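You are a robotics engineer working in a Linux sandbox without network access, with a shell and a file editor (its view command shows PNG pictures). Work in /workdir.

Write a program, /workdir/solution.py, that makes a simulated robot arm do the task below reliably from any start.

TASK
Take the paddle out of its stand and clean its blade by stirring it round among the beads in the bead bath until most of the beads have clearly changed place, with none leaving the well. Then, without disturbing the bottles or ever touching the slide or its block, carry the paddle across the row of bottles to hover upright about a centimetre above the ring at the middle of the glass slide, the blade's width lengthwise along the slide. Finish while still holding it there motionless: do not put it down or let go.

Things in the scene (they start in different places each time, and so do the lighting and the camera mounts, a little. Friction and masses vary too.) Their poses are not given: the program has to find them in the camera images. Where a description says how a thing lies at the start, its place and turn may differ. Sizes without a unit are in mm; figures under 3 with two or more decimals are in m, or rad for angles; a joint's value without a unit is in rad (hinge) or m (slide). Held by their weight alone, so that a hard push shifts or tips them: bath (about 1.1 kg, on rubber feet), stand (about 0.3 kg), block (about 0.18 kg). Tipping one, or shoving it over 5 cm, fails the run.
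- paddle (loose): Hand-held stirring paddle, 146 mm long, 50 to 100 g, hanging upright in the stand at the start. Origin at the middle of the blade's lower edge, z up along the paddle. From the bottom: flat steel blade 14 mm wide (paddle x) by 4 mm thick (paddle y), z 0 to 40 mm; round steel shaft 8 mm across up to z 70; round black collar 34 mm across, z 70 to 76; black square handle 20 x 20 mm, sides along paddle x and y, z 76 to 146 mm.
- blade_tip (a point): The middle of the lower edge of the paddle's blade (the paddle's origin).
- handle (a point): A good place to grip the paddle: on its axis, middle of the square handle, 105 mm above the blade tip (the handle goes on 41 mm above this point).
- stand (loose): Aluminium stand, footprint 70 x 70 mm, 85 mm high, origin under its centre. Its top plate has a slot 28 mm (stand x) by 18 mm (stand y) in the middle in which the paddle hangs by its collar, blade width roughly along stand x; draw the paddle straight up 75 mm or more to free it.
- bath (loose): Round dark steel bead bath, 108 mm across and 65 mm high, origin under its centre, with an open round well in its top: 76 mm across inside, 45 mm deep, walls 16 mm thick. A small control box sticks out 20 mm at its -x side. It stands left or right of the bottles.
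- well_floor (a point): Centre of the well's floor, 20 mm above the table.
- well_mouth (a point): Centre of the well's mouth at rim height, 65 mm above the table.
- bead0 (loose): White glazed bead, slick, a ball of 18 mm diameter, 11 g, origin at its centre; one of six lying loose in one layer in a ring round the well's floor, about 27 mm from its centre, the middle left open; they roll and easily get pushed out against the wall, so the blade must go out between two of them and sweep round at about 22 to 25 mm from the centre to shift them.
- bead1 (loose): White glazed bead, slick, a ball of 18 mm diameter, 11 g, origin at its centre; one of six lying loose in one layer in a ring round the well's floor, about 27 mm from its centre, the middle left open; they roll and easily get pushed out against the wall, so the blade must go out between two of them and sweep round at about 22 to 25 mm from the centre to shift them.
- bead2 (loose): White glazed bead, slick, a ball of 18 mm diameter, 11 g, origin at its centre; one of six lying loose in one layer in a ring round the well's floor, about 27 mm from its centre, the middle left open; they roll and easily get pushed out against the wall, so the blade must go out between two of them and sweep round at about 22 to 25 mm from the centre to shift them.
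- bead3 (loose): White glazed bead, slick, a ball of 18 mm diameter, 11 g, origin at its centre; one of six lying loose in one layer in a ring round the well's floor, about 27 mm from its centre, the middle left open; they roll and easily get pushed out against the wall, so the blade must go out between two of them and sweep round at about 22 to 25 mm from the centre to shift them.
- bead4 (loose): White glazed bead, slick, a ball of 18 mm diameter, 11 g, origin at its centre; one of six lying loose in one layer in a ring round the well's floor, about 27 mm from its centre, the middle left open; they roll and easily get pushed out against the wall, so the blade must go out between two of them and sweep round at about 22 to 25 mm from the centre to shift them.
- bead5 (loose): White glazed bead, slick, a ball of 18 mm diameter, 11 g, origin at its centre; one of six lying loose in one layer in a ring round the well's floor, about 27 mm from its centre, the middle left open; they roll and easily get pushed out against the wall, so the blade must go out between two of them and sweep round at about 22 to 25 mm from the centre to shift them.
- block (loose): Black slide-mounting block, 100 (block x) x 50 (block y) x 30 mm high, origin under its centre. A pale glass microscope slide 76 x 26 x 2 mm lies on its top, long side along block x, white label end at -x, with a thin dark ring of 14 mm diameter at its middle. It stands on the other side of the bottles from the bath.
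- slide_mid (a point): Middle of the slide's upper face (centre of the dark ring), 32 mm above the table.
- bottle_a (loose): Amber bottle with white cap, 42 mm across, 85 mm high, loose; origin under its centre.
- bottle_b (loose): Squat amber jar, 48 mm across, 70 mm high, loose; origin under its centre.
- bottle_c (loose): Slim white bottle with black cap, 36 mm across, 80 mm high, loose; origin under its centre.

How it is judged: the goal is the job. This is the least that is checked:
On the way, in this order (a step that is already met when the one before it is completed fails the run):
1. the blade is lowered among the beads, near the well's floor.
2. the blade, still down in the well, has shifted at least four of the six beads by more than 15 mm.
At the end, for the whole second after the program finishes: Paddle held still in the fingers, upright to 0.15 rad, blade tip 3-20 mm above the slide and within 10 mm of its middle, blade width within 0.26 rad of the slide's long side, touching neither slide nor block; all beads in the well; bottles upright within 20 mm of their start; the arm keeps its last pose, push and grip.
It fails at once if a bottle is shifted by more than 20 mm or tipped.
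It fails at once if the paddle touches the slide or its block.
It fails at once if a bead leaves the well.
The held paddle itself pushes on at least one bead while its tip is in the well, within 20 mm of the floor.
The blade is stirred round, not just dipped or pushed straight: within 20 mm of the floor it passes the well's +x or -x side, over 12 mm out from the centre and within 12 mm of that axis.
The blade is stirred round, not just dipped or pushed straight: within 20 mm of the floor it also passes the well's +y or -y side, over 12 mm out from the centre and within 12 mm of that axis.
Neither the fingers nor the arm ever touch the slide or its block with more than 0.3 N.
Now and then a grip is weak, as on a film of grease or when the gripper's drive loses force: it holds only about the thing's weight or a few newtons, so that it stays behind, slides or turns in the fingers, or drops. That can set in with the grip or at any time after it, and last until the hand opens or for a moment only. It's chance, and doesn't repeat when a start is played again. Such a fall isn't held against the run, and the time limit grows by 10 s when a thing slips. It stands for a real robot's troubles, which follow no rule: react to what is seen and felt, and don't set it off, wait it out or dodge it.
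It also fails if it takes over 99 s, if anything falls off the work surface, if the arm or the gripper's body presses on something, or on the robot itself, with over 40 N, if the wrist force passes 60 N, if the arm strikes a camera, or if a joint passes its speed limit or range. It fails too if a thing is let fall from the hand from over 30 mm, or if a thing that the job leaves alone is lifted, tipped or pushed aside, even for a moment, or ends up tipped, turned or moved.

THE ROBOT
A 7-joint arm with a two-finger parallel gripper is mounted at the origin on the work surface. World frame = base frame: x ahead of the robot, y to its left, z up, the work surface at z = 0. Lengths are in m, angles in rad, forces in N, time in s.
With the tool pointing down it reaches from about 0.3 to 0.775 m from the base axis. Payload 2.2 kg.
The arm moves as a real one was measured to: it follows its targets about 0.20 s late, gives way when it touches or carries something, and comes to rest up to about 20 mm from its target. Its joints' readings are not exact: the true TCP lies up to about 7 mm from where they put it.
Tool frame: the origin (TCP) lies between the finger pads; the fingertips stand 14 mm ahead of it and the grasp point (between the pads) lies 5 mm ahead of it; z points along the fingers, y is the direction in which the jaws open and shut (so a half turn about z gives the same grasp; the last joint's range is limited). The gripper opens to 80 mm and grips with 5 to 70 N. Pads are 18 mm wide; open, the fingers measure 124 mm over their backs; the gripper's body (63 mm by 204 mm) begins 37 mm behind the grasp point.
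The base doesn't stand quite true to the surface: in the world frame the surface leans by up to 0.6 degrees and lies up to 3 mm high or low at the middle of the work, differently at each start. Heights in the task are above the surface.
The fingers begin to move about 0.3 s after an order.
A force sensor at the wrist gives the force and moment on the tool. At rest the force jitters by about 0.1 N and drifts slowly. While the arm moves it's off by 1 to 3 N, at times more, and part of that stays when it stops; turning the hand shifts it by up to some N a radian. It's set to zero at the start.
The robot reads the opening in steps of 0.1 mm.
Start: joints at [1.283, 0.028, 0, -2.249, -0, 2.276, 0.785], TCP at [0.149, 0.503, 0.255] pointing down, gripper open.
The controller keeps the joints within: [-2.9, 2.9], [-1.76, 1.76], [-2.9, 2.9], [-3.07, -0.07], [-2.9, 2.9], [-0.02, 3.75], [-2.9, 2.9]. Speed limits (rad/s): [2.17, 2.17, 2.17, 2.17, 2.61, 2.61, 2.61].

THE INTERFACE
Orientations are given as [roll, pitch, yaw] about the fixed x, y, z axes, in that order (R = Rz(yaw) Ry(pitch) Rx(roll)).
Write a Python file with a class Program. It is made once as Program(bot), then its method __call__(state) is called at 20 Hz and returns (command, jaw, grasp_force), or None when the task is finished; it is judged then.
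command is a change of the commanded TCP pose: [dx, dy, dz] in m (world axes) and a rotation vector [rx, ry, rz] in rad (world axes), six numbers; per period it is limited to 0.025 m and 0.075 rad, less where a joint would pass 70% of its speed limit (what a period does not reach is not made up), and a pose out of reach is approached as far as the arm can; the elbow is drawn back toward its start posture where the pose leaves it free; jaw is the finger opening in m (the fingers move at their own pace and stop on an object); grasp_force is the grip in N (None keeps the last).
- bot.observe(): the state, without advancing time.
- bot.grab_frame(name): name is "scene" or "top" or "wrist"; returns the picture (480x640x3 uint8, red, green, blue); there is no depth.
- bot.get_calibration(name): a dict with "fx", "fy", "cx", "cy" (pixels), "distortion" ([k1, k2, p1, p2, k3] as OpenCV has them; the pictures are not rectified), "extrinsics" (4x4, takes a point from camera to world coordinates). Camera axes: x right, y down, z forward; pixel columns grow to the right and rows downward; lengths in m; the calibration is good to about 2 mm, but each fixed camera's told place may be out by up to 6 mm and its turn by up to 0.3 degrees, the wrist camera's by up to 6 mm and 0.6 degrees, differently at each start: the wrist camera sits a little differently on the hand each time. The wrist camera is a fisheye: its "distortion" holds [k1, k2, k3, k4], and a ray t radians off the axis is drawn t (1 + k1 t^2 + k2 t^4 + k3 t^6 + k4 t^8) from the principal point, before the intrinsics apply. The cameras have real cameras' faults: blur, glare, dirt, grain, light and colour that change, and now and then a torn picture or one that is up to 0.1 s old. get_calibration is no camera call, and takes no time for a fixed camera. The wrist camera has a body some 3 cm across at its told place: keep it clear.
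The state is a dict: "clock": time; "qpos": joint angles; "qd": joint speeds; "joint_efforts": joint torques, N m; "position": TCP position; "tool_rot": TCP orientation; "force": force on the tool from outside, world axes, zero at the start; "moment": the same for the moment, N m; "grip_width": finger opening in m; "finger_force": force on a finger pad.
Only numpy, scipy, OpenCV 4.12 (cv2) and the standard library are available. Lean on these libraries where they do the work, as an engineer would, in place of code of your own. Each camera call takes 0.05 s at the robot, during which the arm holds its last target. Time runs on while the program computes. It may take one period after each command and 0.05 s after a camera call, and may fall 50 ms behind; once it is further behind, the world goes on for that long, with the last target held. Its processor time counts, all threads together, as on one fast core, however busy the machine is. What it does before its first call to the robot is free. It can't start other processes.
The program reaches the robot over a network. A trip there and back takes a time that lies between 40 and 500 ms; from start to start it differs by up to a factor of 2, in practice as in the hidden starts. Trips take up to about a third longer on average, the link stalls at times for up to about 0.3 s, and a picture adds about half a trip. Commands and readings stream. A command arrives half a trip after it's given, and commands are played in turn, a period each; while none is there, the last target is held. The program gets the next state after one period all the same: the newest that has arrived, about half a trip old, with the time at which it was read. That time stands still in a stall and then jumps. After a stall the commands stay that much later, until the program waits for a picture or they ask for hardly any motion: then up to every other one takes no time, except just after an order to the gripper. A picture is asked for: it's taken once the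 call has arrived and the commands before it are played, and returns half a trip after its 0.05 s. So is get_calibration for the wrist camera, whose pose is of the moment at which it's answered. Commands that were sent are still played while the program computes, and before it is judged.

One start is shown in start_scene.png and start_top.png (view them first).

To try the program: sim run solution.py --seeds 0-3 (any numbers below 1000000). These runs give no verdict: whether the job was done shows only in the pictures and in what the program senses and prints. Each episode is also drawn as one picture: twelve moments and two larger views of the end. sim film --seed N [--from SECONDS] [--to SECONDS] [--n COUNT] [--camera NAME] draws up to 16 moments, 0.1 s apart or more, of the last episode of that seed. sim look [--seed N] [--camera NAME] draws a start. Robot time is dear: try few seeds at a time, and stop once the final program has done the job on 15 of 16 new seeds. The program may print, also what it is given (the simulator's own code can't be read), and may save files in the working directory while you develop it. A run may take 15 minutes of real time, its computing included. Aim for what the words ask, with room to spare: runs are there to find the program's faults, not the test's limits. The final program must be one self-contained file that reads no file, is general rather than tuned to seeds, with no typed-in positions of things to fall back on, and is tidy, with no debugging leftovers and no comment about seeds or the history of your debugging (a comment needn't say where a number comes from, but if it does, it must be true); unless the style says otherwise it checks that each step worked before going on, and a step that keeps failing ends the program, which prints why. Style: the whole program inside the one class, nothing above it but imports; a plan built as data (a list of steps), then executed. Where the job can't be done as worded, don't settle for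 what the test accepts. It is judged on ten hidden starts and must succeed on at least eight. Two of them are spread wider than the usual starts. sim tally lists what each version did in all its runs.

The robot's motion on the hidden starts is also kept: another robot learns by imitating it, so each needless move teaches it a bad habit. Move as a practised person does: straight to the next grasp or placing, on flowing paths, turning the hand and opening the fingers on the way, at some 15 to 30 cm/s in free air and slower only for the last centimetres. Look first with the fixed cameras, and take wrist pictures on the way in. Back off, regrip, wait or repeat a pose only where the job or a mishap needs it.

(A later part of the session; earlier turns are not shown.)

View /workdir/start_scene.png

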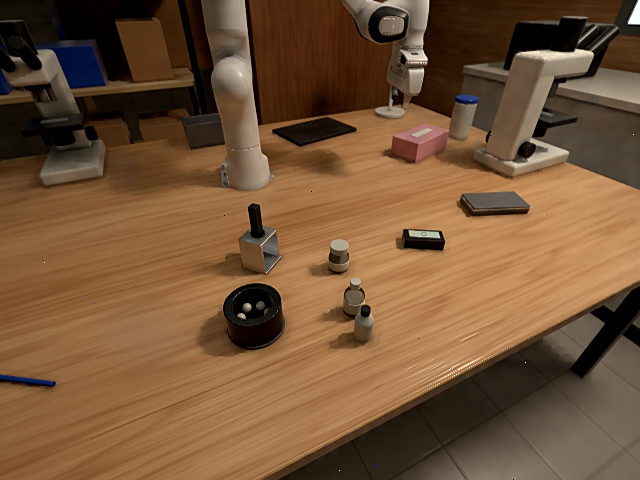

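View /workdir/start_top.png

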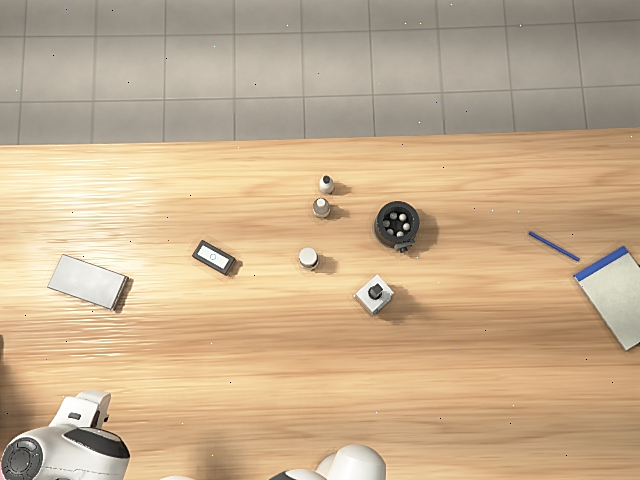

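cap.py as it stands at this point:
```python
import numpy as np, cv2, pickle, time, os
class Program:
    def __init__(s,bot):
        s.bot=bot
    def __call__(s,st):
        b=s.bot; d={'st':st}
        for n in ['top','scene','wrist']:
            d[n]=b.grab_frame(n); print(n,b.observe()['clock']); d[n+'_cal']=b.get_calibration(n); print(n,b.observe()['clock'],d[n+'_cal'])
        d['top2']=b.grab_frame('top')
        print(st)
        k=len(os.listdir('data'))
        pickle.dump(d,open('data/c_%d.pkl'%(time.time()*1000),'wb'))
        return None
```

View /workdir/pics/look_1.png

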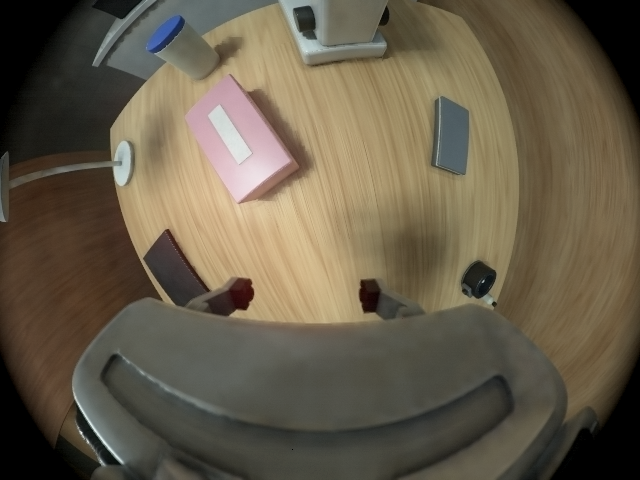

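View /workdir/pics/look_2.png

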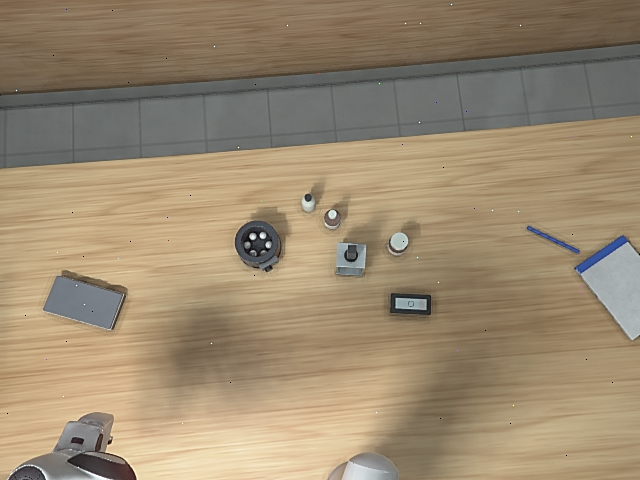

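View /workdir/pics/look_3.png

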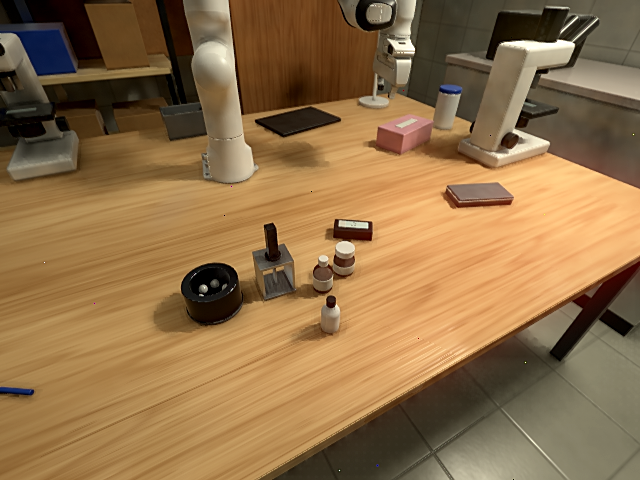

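```bash
cd /workdir; cat > cap.py <<'E'
import numpy as np, cv2, pickle, time, os
class Program:
    def __init__(s,bot):
        s.bot=bot
    def __call__(s,st):
        b=s.bot; d={'st':st}
        for n in ['top','scene','wrist']:
            d[n]=b.grab_frame(n); d[n+'_cal']=b.get_calibration(n)
        fn='data/c_%d.pkl'%(time.time()*1000)
        print(fn, b.observe()['clock'])
        pickle.dump(d,open(fn,'wb'))
        return None
E
mv data/c_*.pkl data/s0.pkl
sim run cap.py --seeds 1-11 | tee cap.log | grep -v peaks
python3 - <<'E'
import re,os
t=open('cap.log').read()
for s,f in re.findall(r'seed (\d+):.*?(data/c_\d+\.pkl)',t,re.S): os.rename(f,'data/s%s.pkl'%s)
E
ls data pics
```

```text
seed 1: ran (2.18 s)
  printed:
    data/c_1799218582144.pkl 0.8167
seed 2: ran (2.34 s)
  printed:
    data/c_1799218582877.pkl 0.9583
seed 3: ran (2.51 s)
  printed:
    data/c_1799218586308.pkl 1.1083
seed 4: ran (2.16 s)
  printed:
    data/c_1799218586879.pkl 0.7917
seed 5: ran (2.7 s)
  printed:
    data/c_1799218601120.pkl 1.2833
seed 6: ran (2.17 s)
  printed:
    data/c_1799218600036.pkl 0.8
seed 7: ran (2.14 s)
  printed:
    data/c_1799218604272.pkl 0.7833
seed 8: ran (2.39 s)
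  printed:
    data/c_1799218605335.pkl 1.0083
seed 9: ran (2.43 s)
  printed:
    data/c_1799218616678.pkl 1.0417
seed 10: ran (2.27 s)
  printed:
    data/c_1799218619710.pkl 0.8917
seed 11: ran (2.68 s)
  printed:
    data/c_1799218620520.pkl 1.2667
11 run
data:
s0.pkl
s1.pkl
s10.pkl
s11.pkl
s2.pkl
s3.pkl
s4.pkl
s5.pkl
s6.pkl
s7.pkl
s8.pkl
s9.pkl

pics:
look_1.png
look_2.png
look_3.png
```

```bash
cd /workdir; cat > v1.py <<'E'
import pickle,cv2,numpy as np
D=[pickle.load(open(f'data/s{i}.pkl','rb')) for i in range(12)]
def proj(c,P):
    T=np.linalg.inv(c['extrinsics']);K=np.array([[c['fx'],0,c['cx']],[0,c['fy'],c['cy']],[0,0,1]])
    return cv2.projectPoints(np.array(P,float),cv2.Rodrigues(T[:3,:3])[0],T[:3,3],K,c['distortion'])[0][:,0]
for n in ['top','scene']:
  for h in range(2):
    t=[]
    for d in D[h*6:h*6+6]:
        u,v=proj(d[n+'_cal'],[[.52,0,0.03]])[0].astype(int)
        t.append(cv2.resize(d[n][v-100:v+100,u-160:u+160,::-1],None,fx=2.5,fy=2.5,interpolation=cv2.INTER_CUBIC))
    cv2.imwrite(f'pics/m_{n}{h}.png',np.vstack([np.hstack(t[i:i+2]) for i in (0,2,4)]))
from scipy.spatial.transform import Rotation as R
np.set_printoptions(precision=4,suppress=True,linewidth=200)
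for d in D:
    st=d['st'];T=np.eye(4);T[:3,:3]=R.from_euler('xyz',st['tool_rot']).as_matrix();T[:3,3]=st['position']
    X=np.linalg.inv(T)@d['wrist_cal']['extrinsics']
    print(X[:3,3],R.from_matrix(X[:3,:3]).as_euler('xyz'),d['top_cal']['extrinsics'][:3,3],d['scene_cal']['extrinsics'][:3,3],d['top_cal']['fx'],d['wrist_cal']['fx'],st['position'])
print(X)
E
python3 v1.py
```

View /workdir/pics/m_top0.png

View /workdir/pics/m_top1.png

View /workdir/pics/m_scene0.png

View /workdir/pics/m_scene1.png

```text
[ 0.0671  0.0079 -0.0783] [-0.3112  0.0002  1.5708] [0.259  0.0062 1.5257] [ 1.0681 -0.2563  0.5366] 600.5 152.5 [0.1483 0.501  0.2515]
[ 0.0671  0.0079 -0.0783] [-0.3112  0.0002  1.5708] [0.2706 0.0362 1.5073] [ 1.0566 -0.2323  0.532 ] 600.5 152.5 [0.1483 0.501  0.2514]
[ 0.0671  0.0079 -0.0783] [-0.3112  0.0002  1.5709] [ 0.2533 -0.0037  1.5049] [ 1.0396 -0.2308  0.5286] 600.5 152.5 [0.1483 0.5011 0.2515]
[ 0.0671  0.0079 -0.0783] [-0.3112  0.0002  1.5708] [ 0.2696 -0.0012  1.5338] [ 1.0523 -0.2288  0.5325] 600.5 152.5 [0.1483 0.501  0.2515]
[ 0.0671  0.008  -0.0783] [-0.3112  0.0002  1.5709] [0.2838 0.0089 1.5334] [ 1.0841 -0.2357  0.5255] 600.5 152.5 [0.1483 0.5011 0.2515]
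[ 0.0672  0.0079 -0.0783] [-0.3111  0.0002  1.5709] [0.2622 0.0013 1.5355] [ 1.0803 -0.2367  0.529 ] 600.5 152.5 [0.1483 0.501  0.2515]
[ 0.0671  0.0079 -0.0783] [-0.3112  0.0002  1.5708] [0.2645 0.0167 1.5077] [ 1.0739 -0.2263  0.5389] 600.5 152.5 [0.1483 0.501  0.2515]
[ 0.0672  0.0079 -0.0783] [-0.3111  0.0002  1.5708] [0.2359 0.0023 1.5132] [ 1.0408 -0.251   0.5122] 600.5 152.5 [0.1483 0.501  0.2514]
[ 0.0671  0.0079 -0.0783] [-0.3112  0.0002  1.5707] [0.2634 0.0302 1.5401] [ 1.0693 -0.2139  0.5278] 600.5 152.5 [0.1483 0.5011 0.2515]
[ 0.0671  0.008  -0.0782] [-0.3113  0.0002  1.5709] [0.2831 0.0151 1.5231] [ 1.0428 -0.2314  0.5359] 600.5 152.5 [0.1483 0.5011 0.2515]
[ 0.0671  0.0079 -0.0783] [-0.3111  0.0002  1.5708] [0.2648 0.0019 1.5293] [ 1.0823 -0.242   0.5102] 600.5 152.5 [0.1483 0.501  0.2515]
[ 0.0672  0.0079 -0.0783] [-0.3112  0.0002  1.5708] [0.2635 0.021  1.5353] [ 1.0478 -0.2366  0.5435] 600.5 152.5 [0.1483 0.501  0.2514]
[[-0.     -0.952  -0.3062  0.0672]
 [ 1.     -0.0001  0.0002  0.0079]
 [-0.0002 -0.3062  0.952  -0.0783]
 [ 0.      0.      0.      1.    ]]
```

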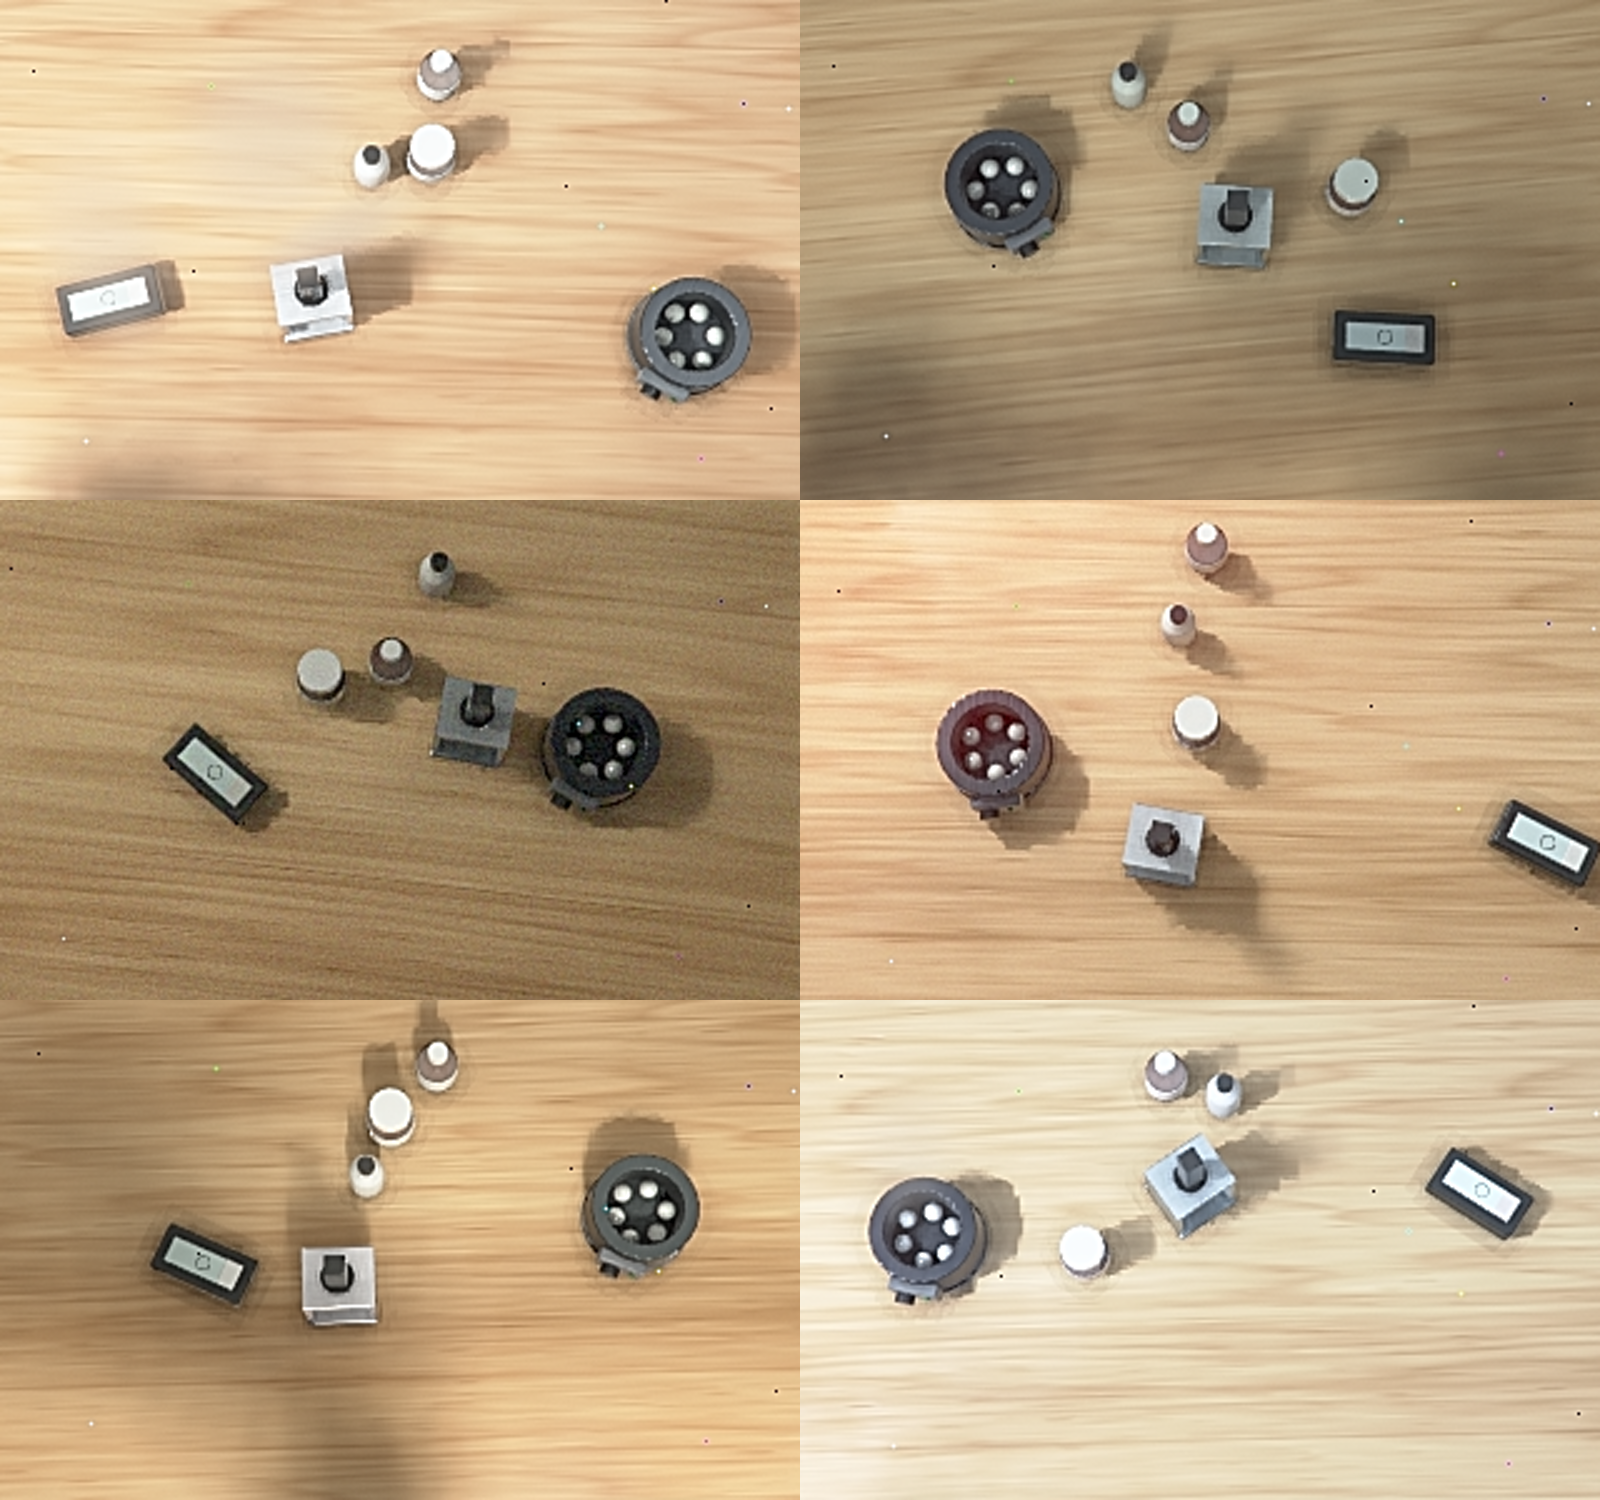

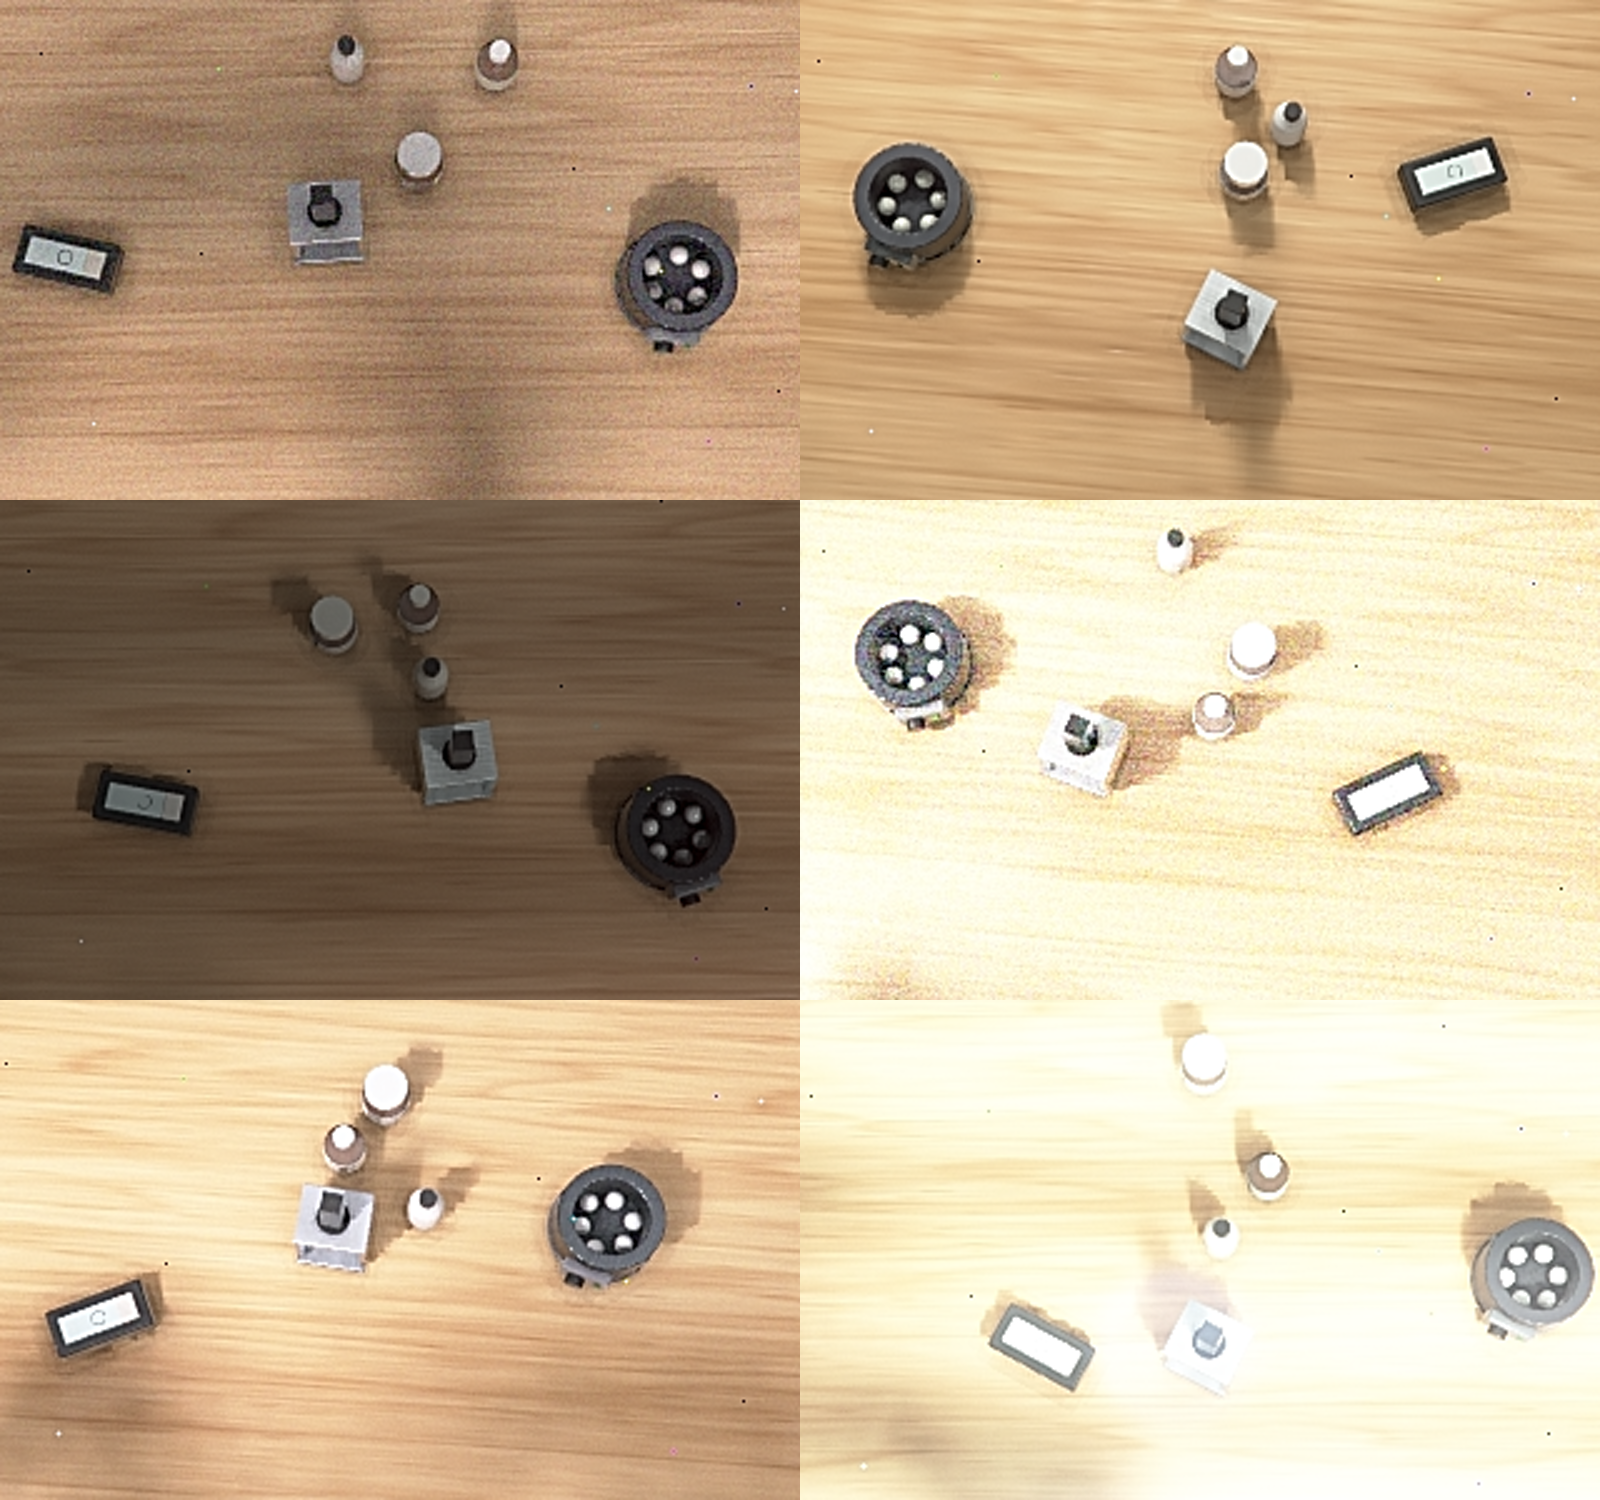

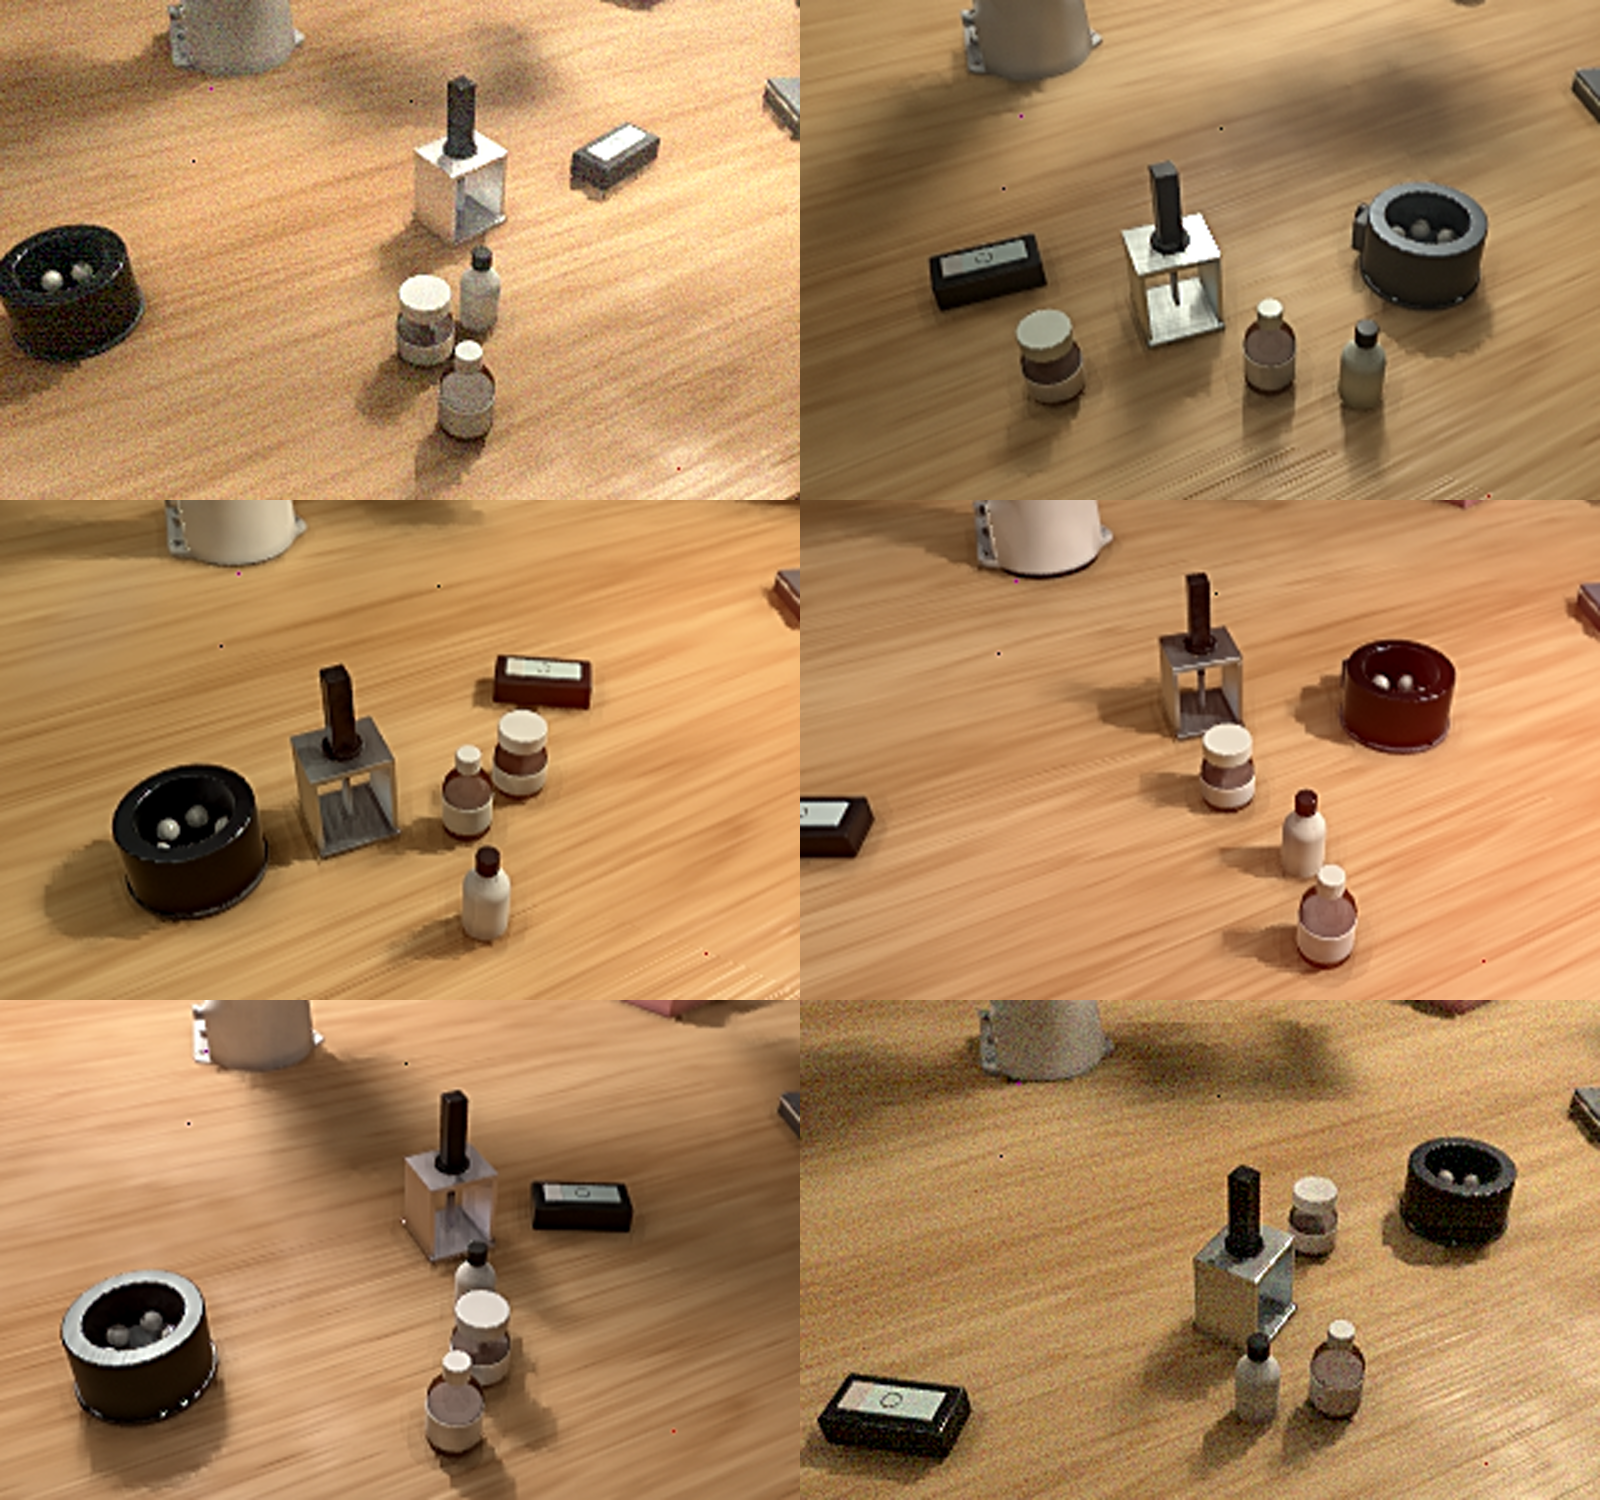

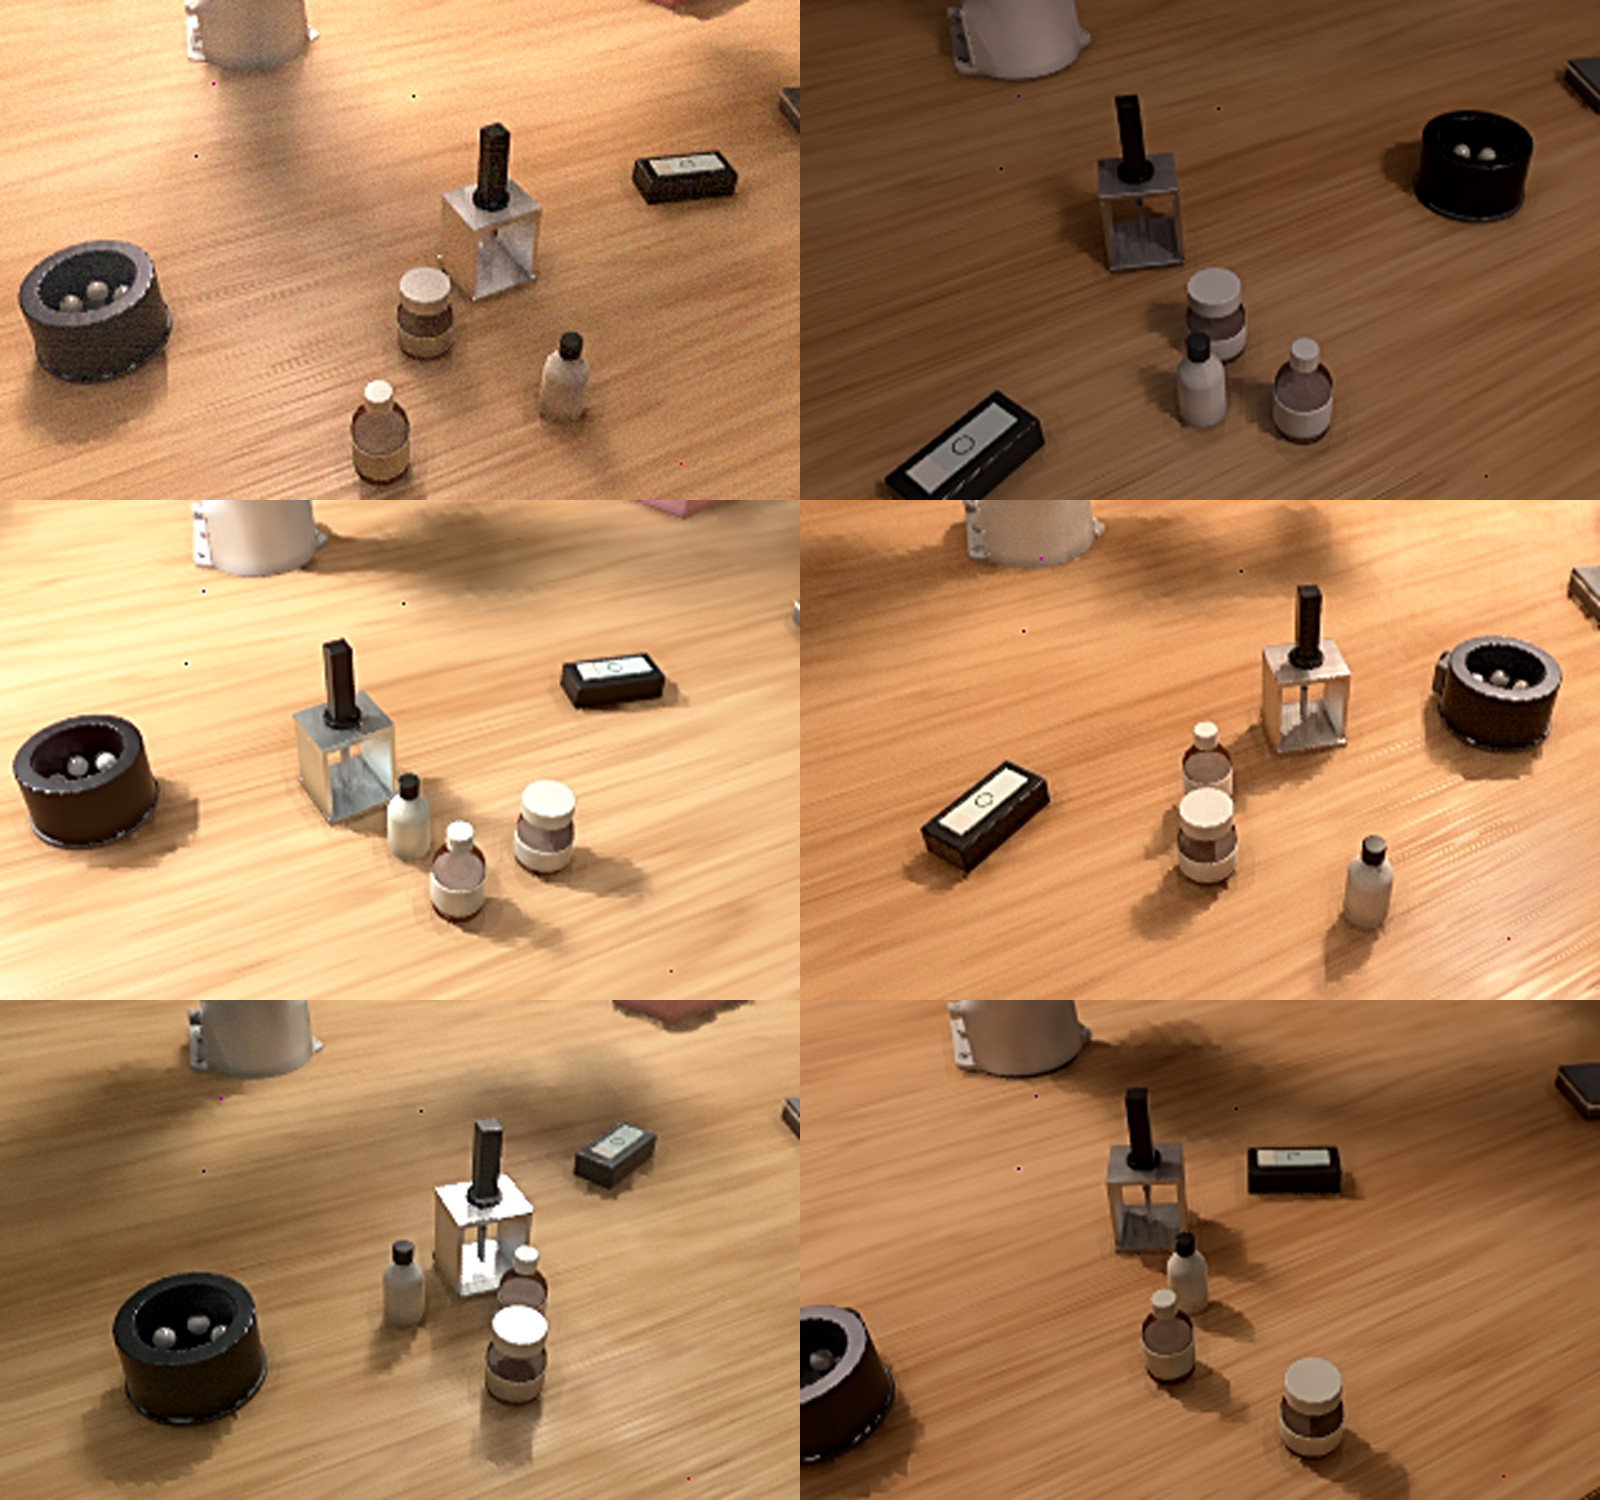

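```bash
cd /workdir; cat > det0.py <<'E'
import pickle,cv2,numpy as np,time
def proj(c,P):
    T=c['extrinsics'];p=(P-T[:3,3])@T[:3,:3]
    xy=p[...,:2]/p[...,2:];r2=(xy**2).sum(-1,keepdims=True);k=c['distortion']
    return xy*(1+k[0]*r2+k[1]*r2*r2)*[c['fx'],c['fy']]+[c['cx'],c['cy']]
S=.003
xs=np.arange(.18,.86,S);ys=np.arange(-.52,.52,S)
def ortho(img,c,z):
    X,Y=np.meshgrid(xs,ys,indexing='ij');uv=proj(c,np.stack([X,Y,X*0+z],-1)).astype(np.float32)
    return cv2.remap(img,uv[...,0],uv[...,1],cv2.INTER_LINEAR,borderMode=cv2.BORDER_REPLICATE)
def tpl(f,n,yaw):
    g=np.arange(-n,n+1)*S*1000;X,Y=np.meshgrid(g,g,indexing='ij');c,s=np.cos(yaw),np.sin(yaw)
    return cv2.GaussianBlur(f(c*X+s*Y,-s*X+c*Y).astype(np.float32),(0,0),.7)
def bath(x,y):
    r=np.hypot(x,y);return np.select([r<16,r<34,r<55],[0,.45,.1],1)
def block(x,y):
    return np.select([(abs(x)<38)&(abs(y)<13),(abs(x)<50)&(abs(y)<25)],[1.1,0],.85)
def stand(x,y):
    return np.select([np.hypot(x,y)<17],[0],1)
def find(img,c):
    g=cv2.GaussianBlur(cv2.medianBlur(img,3).astype(np.float32).mean(2),(0,0),.6)
    out={}
    for name,f,z,n,yaws in [('bath',bath,.06,22,[0]),('block',block,.03,19,np.arange(0,np.pi,np.pi/18)),('stand',stand,.1,9,[0])]:
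        o=ortho(g,c,z)
        sc=np.array([cv2.matchTemplate(o,tpl(f,n,a),cv2.TM_CCOEFF_NORMED) for a in yaws])
        m=sc.max(0);L=[]
        for k in range(3):
            i,j=np.unravel_index(m.argmax(),m.shape);L.append((xs[i+n],ys[j+n],yaws[sc[:,i,j].argmax()],m[i,j]));m[max(0,i-12):i+12,max(0,j-12):j+12]=-1
        out[name]=np.array(L)
    return out
if __name__=='__main__':
  np.set_printoptions(precision=3,suppress=True,linewidth=200)
  for i in range(12):
    d=pickle.load(open(f'data/s{i}.pkl','rb'));t=time.time();o=find(d['top'],d['top_cal']);print(i,time.time()-t)
    for k in o:print('  ',k,o[k].ravel())
E
python3 det0.py
python3 - <<'E'
import pickle,cv2,numpy as np
from det0 import *
t=[];u=[]
for i in range(12):
    d=pickle.load(open(f'data/s{i}.pkl','rb'));o=find(d['top'],d['top_cal'])['stand'][0]
    for n,L in(('top',t),('scene',u)):
        a,b=proj(d[n+'_cal'],np.array([o[0],o[1],.08])).astype(int)
        L.append(cv2.resize(d[n][b-44:b+44,a-33:a+33,::-1],None,fx=4,fy=4,interpolation=cv2.INTER_CUBIC))
cv2.imwrite('pics/a.png',np.vstack([np.hstack(x) for x in (t[:6],u[:6],t[6:],u[6:])]))
E
```

View /workdir/pics/a.png

```text
0 0.17976713180541992
   bath [ 0.435 -0.274  0.     0.613  0.249  0.269  0.     0.587  0.483  0.005  0.     0.548]
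   block [ 0.468  0.293  1.92   0.736  0.672 -0.22   1.571  0.449  0.771  0.23   1.571  0.406]
   stand [ 0.471  0.086  0.     0.919  0.735  0.176  0.     0.668  0.699 -0.064  0.     0.658]
1 0.15481877326965332
   bath [0.597 0.191 0.    0.659 0.369 0.329 0.    0.628 0.357 0.365 0.    0.524]
   block [ 0.42  -0.169  1.396  0.868  0.78   0.461  1.571  0.45   0.687  0.014  0.524  0.448]
   stand [ 0.54  -0.031  0.     0.803  0.702  0.209  0.     0.648  0.495 -0.007  0.     0.646]
2 0.11136865615844727
   bath [ 0.543 -0.193  0.     0.691  0.744 -0.328  0.     0.424  0.723  0.179  0.     0.394]
   block [ 0.477  0.182  1.047  0.828  0.402 -0.055  1.571  0.504  0.771 -0.247  1.571  0.494]
   stand [ 0.555 -0.067  0.     0.814  0.693  0.212  0.     0.659  0.672 -0.049  0.     0.626]
3 0.1777050495147705
   bath [0.516 0.206 0.    0.685 0.474 0.17  0.    0.538 0.387 0.002 0.    0.522]
   block [ 0.432 -0.346  1.047  0.781  0.765  0.125  1.571  0.554  0.765  0.161  1.571  0.487]
   stand [ 0.423  0.035  0.     0.889  0.609 -0.001  0.     0.711  0.69  -0.025  0.     0.665]
4 0.1603081226348877
   bath [ 0.552 -0.238  0.     0.637  0.315  0.062  0.     0.544  0.273  0.053  0.     0.499]
   block [ 0.516  0.2    1.047  0.795  0.471 -0.352  1.571  0.459  0.651  0.341  1.571  0.432]
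   stand [0.489 0.065 0.    0.888 0.702 0.017 0.    0.659 0.609 0.035 0.    0.647]
5 0.16389918327331543
   bath [ 0.543  0.275  0.     0.639  0.549  0.236  0.     0.496  0.387 -0.226  0.     0.477]
   block [ 0.576 -0.286  0.873  0.798  0.768  0.131  1.571  0.604  0.768  0.167  1.571  0.481]
   stand [ 0.588  0.011  0.     0.755  0.669  0.335  0.     0.662  0.672 -0.061  0.     0.642]
6 0.10813736915588379
   bath [ 0.486 -0.262  0.     0.651  0.366 -0.049  0.     0.562  0.276 -0.058  0.     0.516]
   block [ 0.519  0.335  1.396  0.863  0.624  0.215  1.571  0.44   0.567 -0.397  1.571  0.437]
   stand [ 0.552  0.077  0.     0.78   0.723 -0.457  0.     0.649  0.723  0.053  0.     0.64 ]
7 0.10662221908569336
   bath [ 0.537  0.287  0.     0.635  0.399 -0.046  0.     0.571  0.483  0.278  0.     0.491]
   block [ 0.627 -0.247  1.92   0.693  0.654 -0.403  1.571  0.452  0.438 -0.235  1.571  0.442]
   stand [ 0.453 -0.034  0.     0.851  0.609 -0.082  0.     0.742  0.657 -0.025  0.     0.694]
8 0.08233070373535156
   bath [ 0.435 -0.271  0.     0.668  0.39   0.104  0.     0.534  0.39   0.065  0.     0.513]
   block [ 0.471  0.26   1.396  0.853  0.675 -0.229  1.571  0.418  0.507 -0.034  0.175  0.407]
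   stand [ 0.507 -0.055  0.     0.815  0.738  0.17   0.     0.665  0.549 -0.025  0.     0.618]
9 0.08791661262512207
   bath [0.591 0.293 0.    0.674 0.525 0.08  0.    0.493 0.594 0.254 0.    0.437]
   block [ 0.498 -0.19   2.094  0.9    0.696 -0.211  1.571  0.474  0.525  0.446  1.396  0.467]
   stand [ 0.513  0.116  0.     0.825  0.555 -0.037  0.     0.75   0.714  0.011  0.     0.709]
10 0.10268855094909668
   bath [ 0.555 -0.199  0.     0.669  0.381 -0.316  0.     0.508  0.378 -0.259  0.     0.49 ]
   block [0.435 0.299 1.92  0.712 0.783 0.113 1.571 0.606 0.78  0.074 1.571 0.551]
   stand [0.537 0.068 0.    0.774 0.336 0.251 0.    0.684 0.678 0.326 0.    0.668]
11 0.11068940162658691
   bath [ 0.495 -0.325  0.     0.597  0.348 -0.268  0.     0.539  0.339  0.29   0.     0.529]
   block [0.426 0.161 1.047 0.909 0.588 0.224 1.571 0.551 0.585 0.26  1.571 0.528]
   stand [ 0.42  -0.004  0.     0.916  0.741  0.017  0.     0.753  0.609 -0.049  0.     0.669]
```

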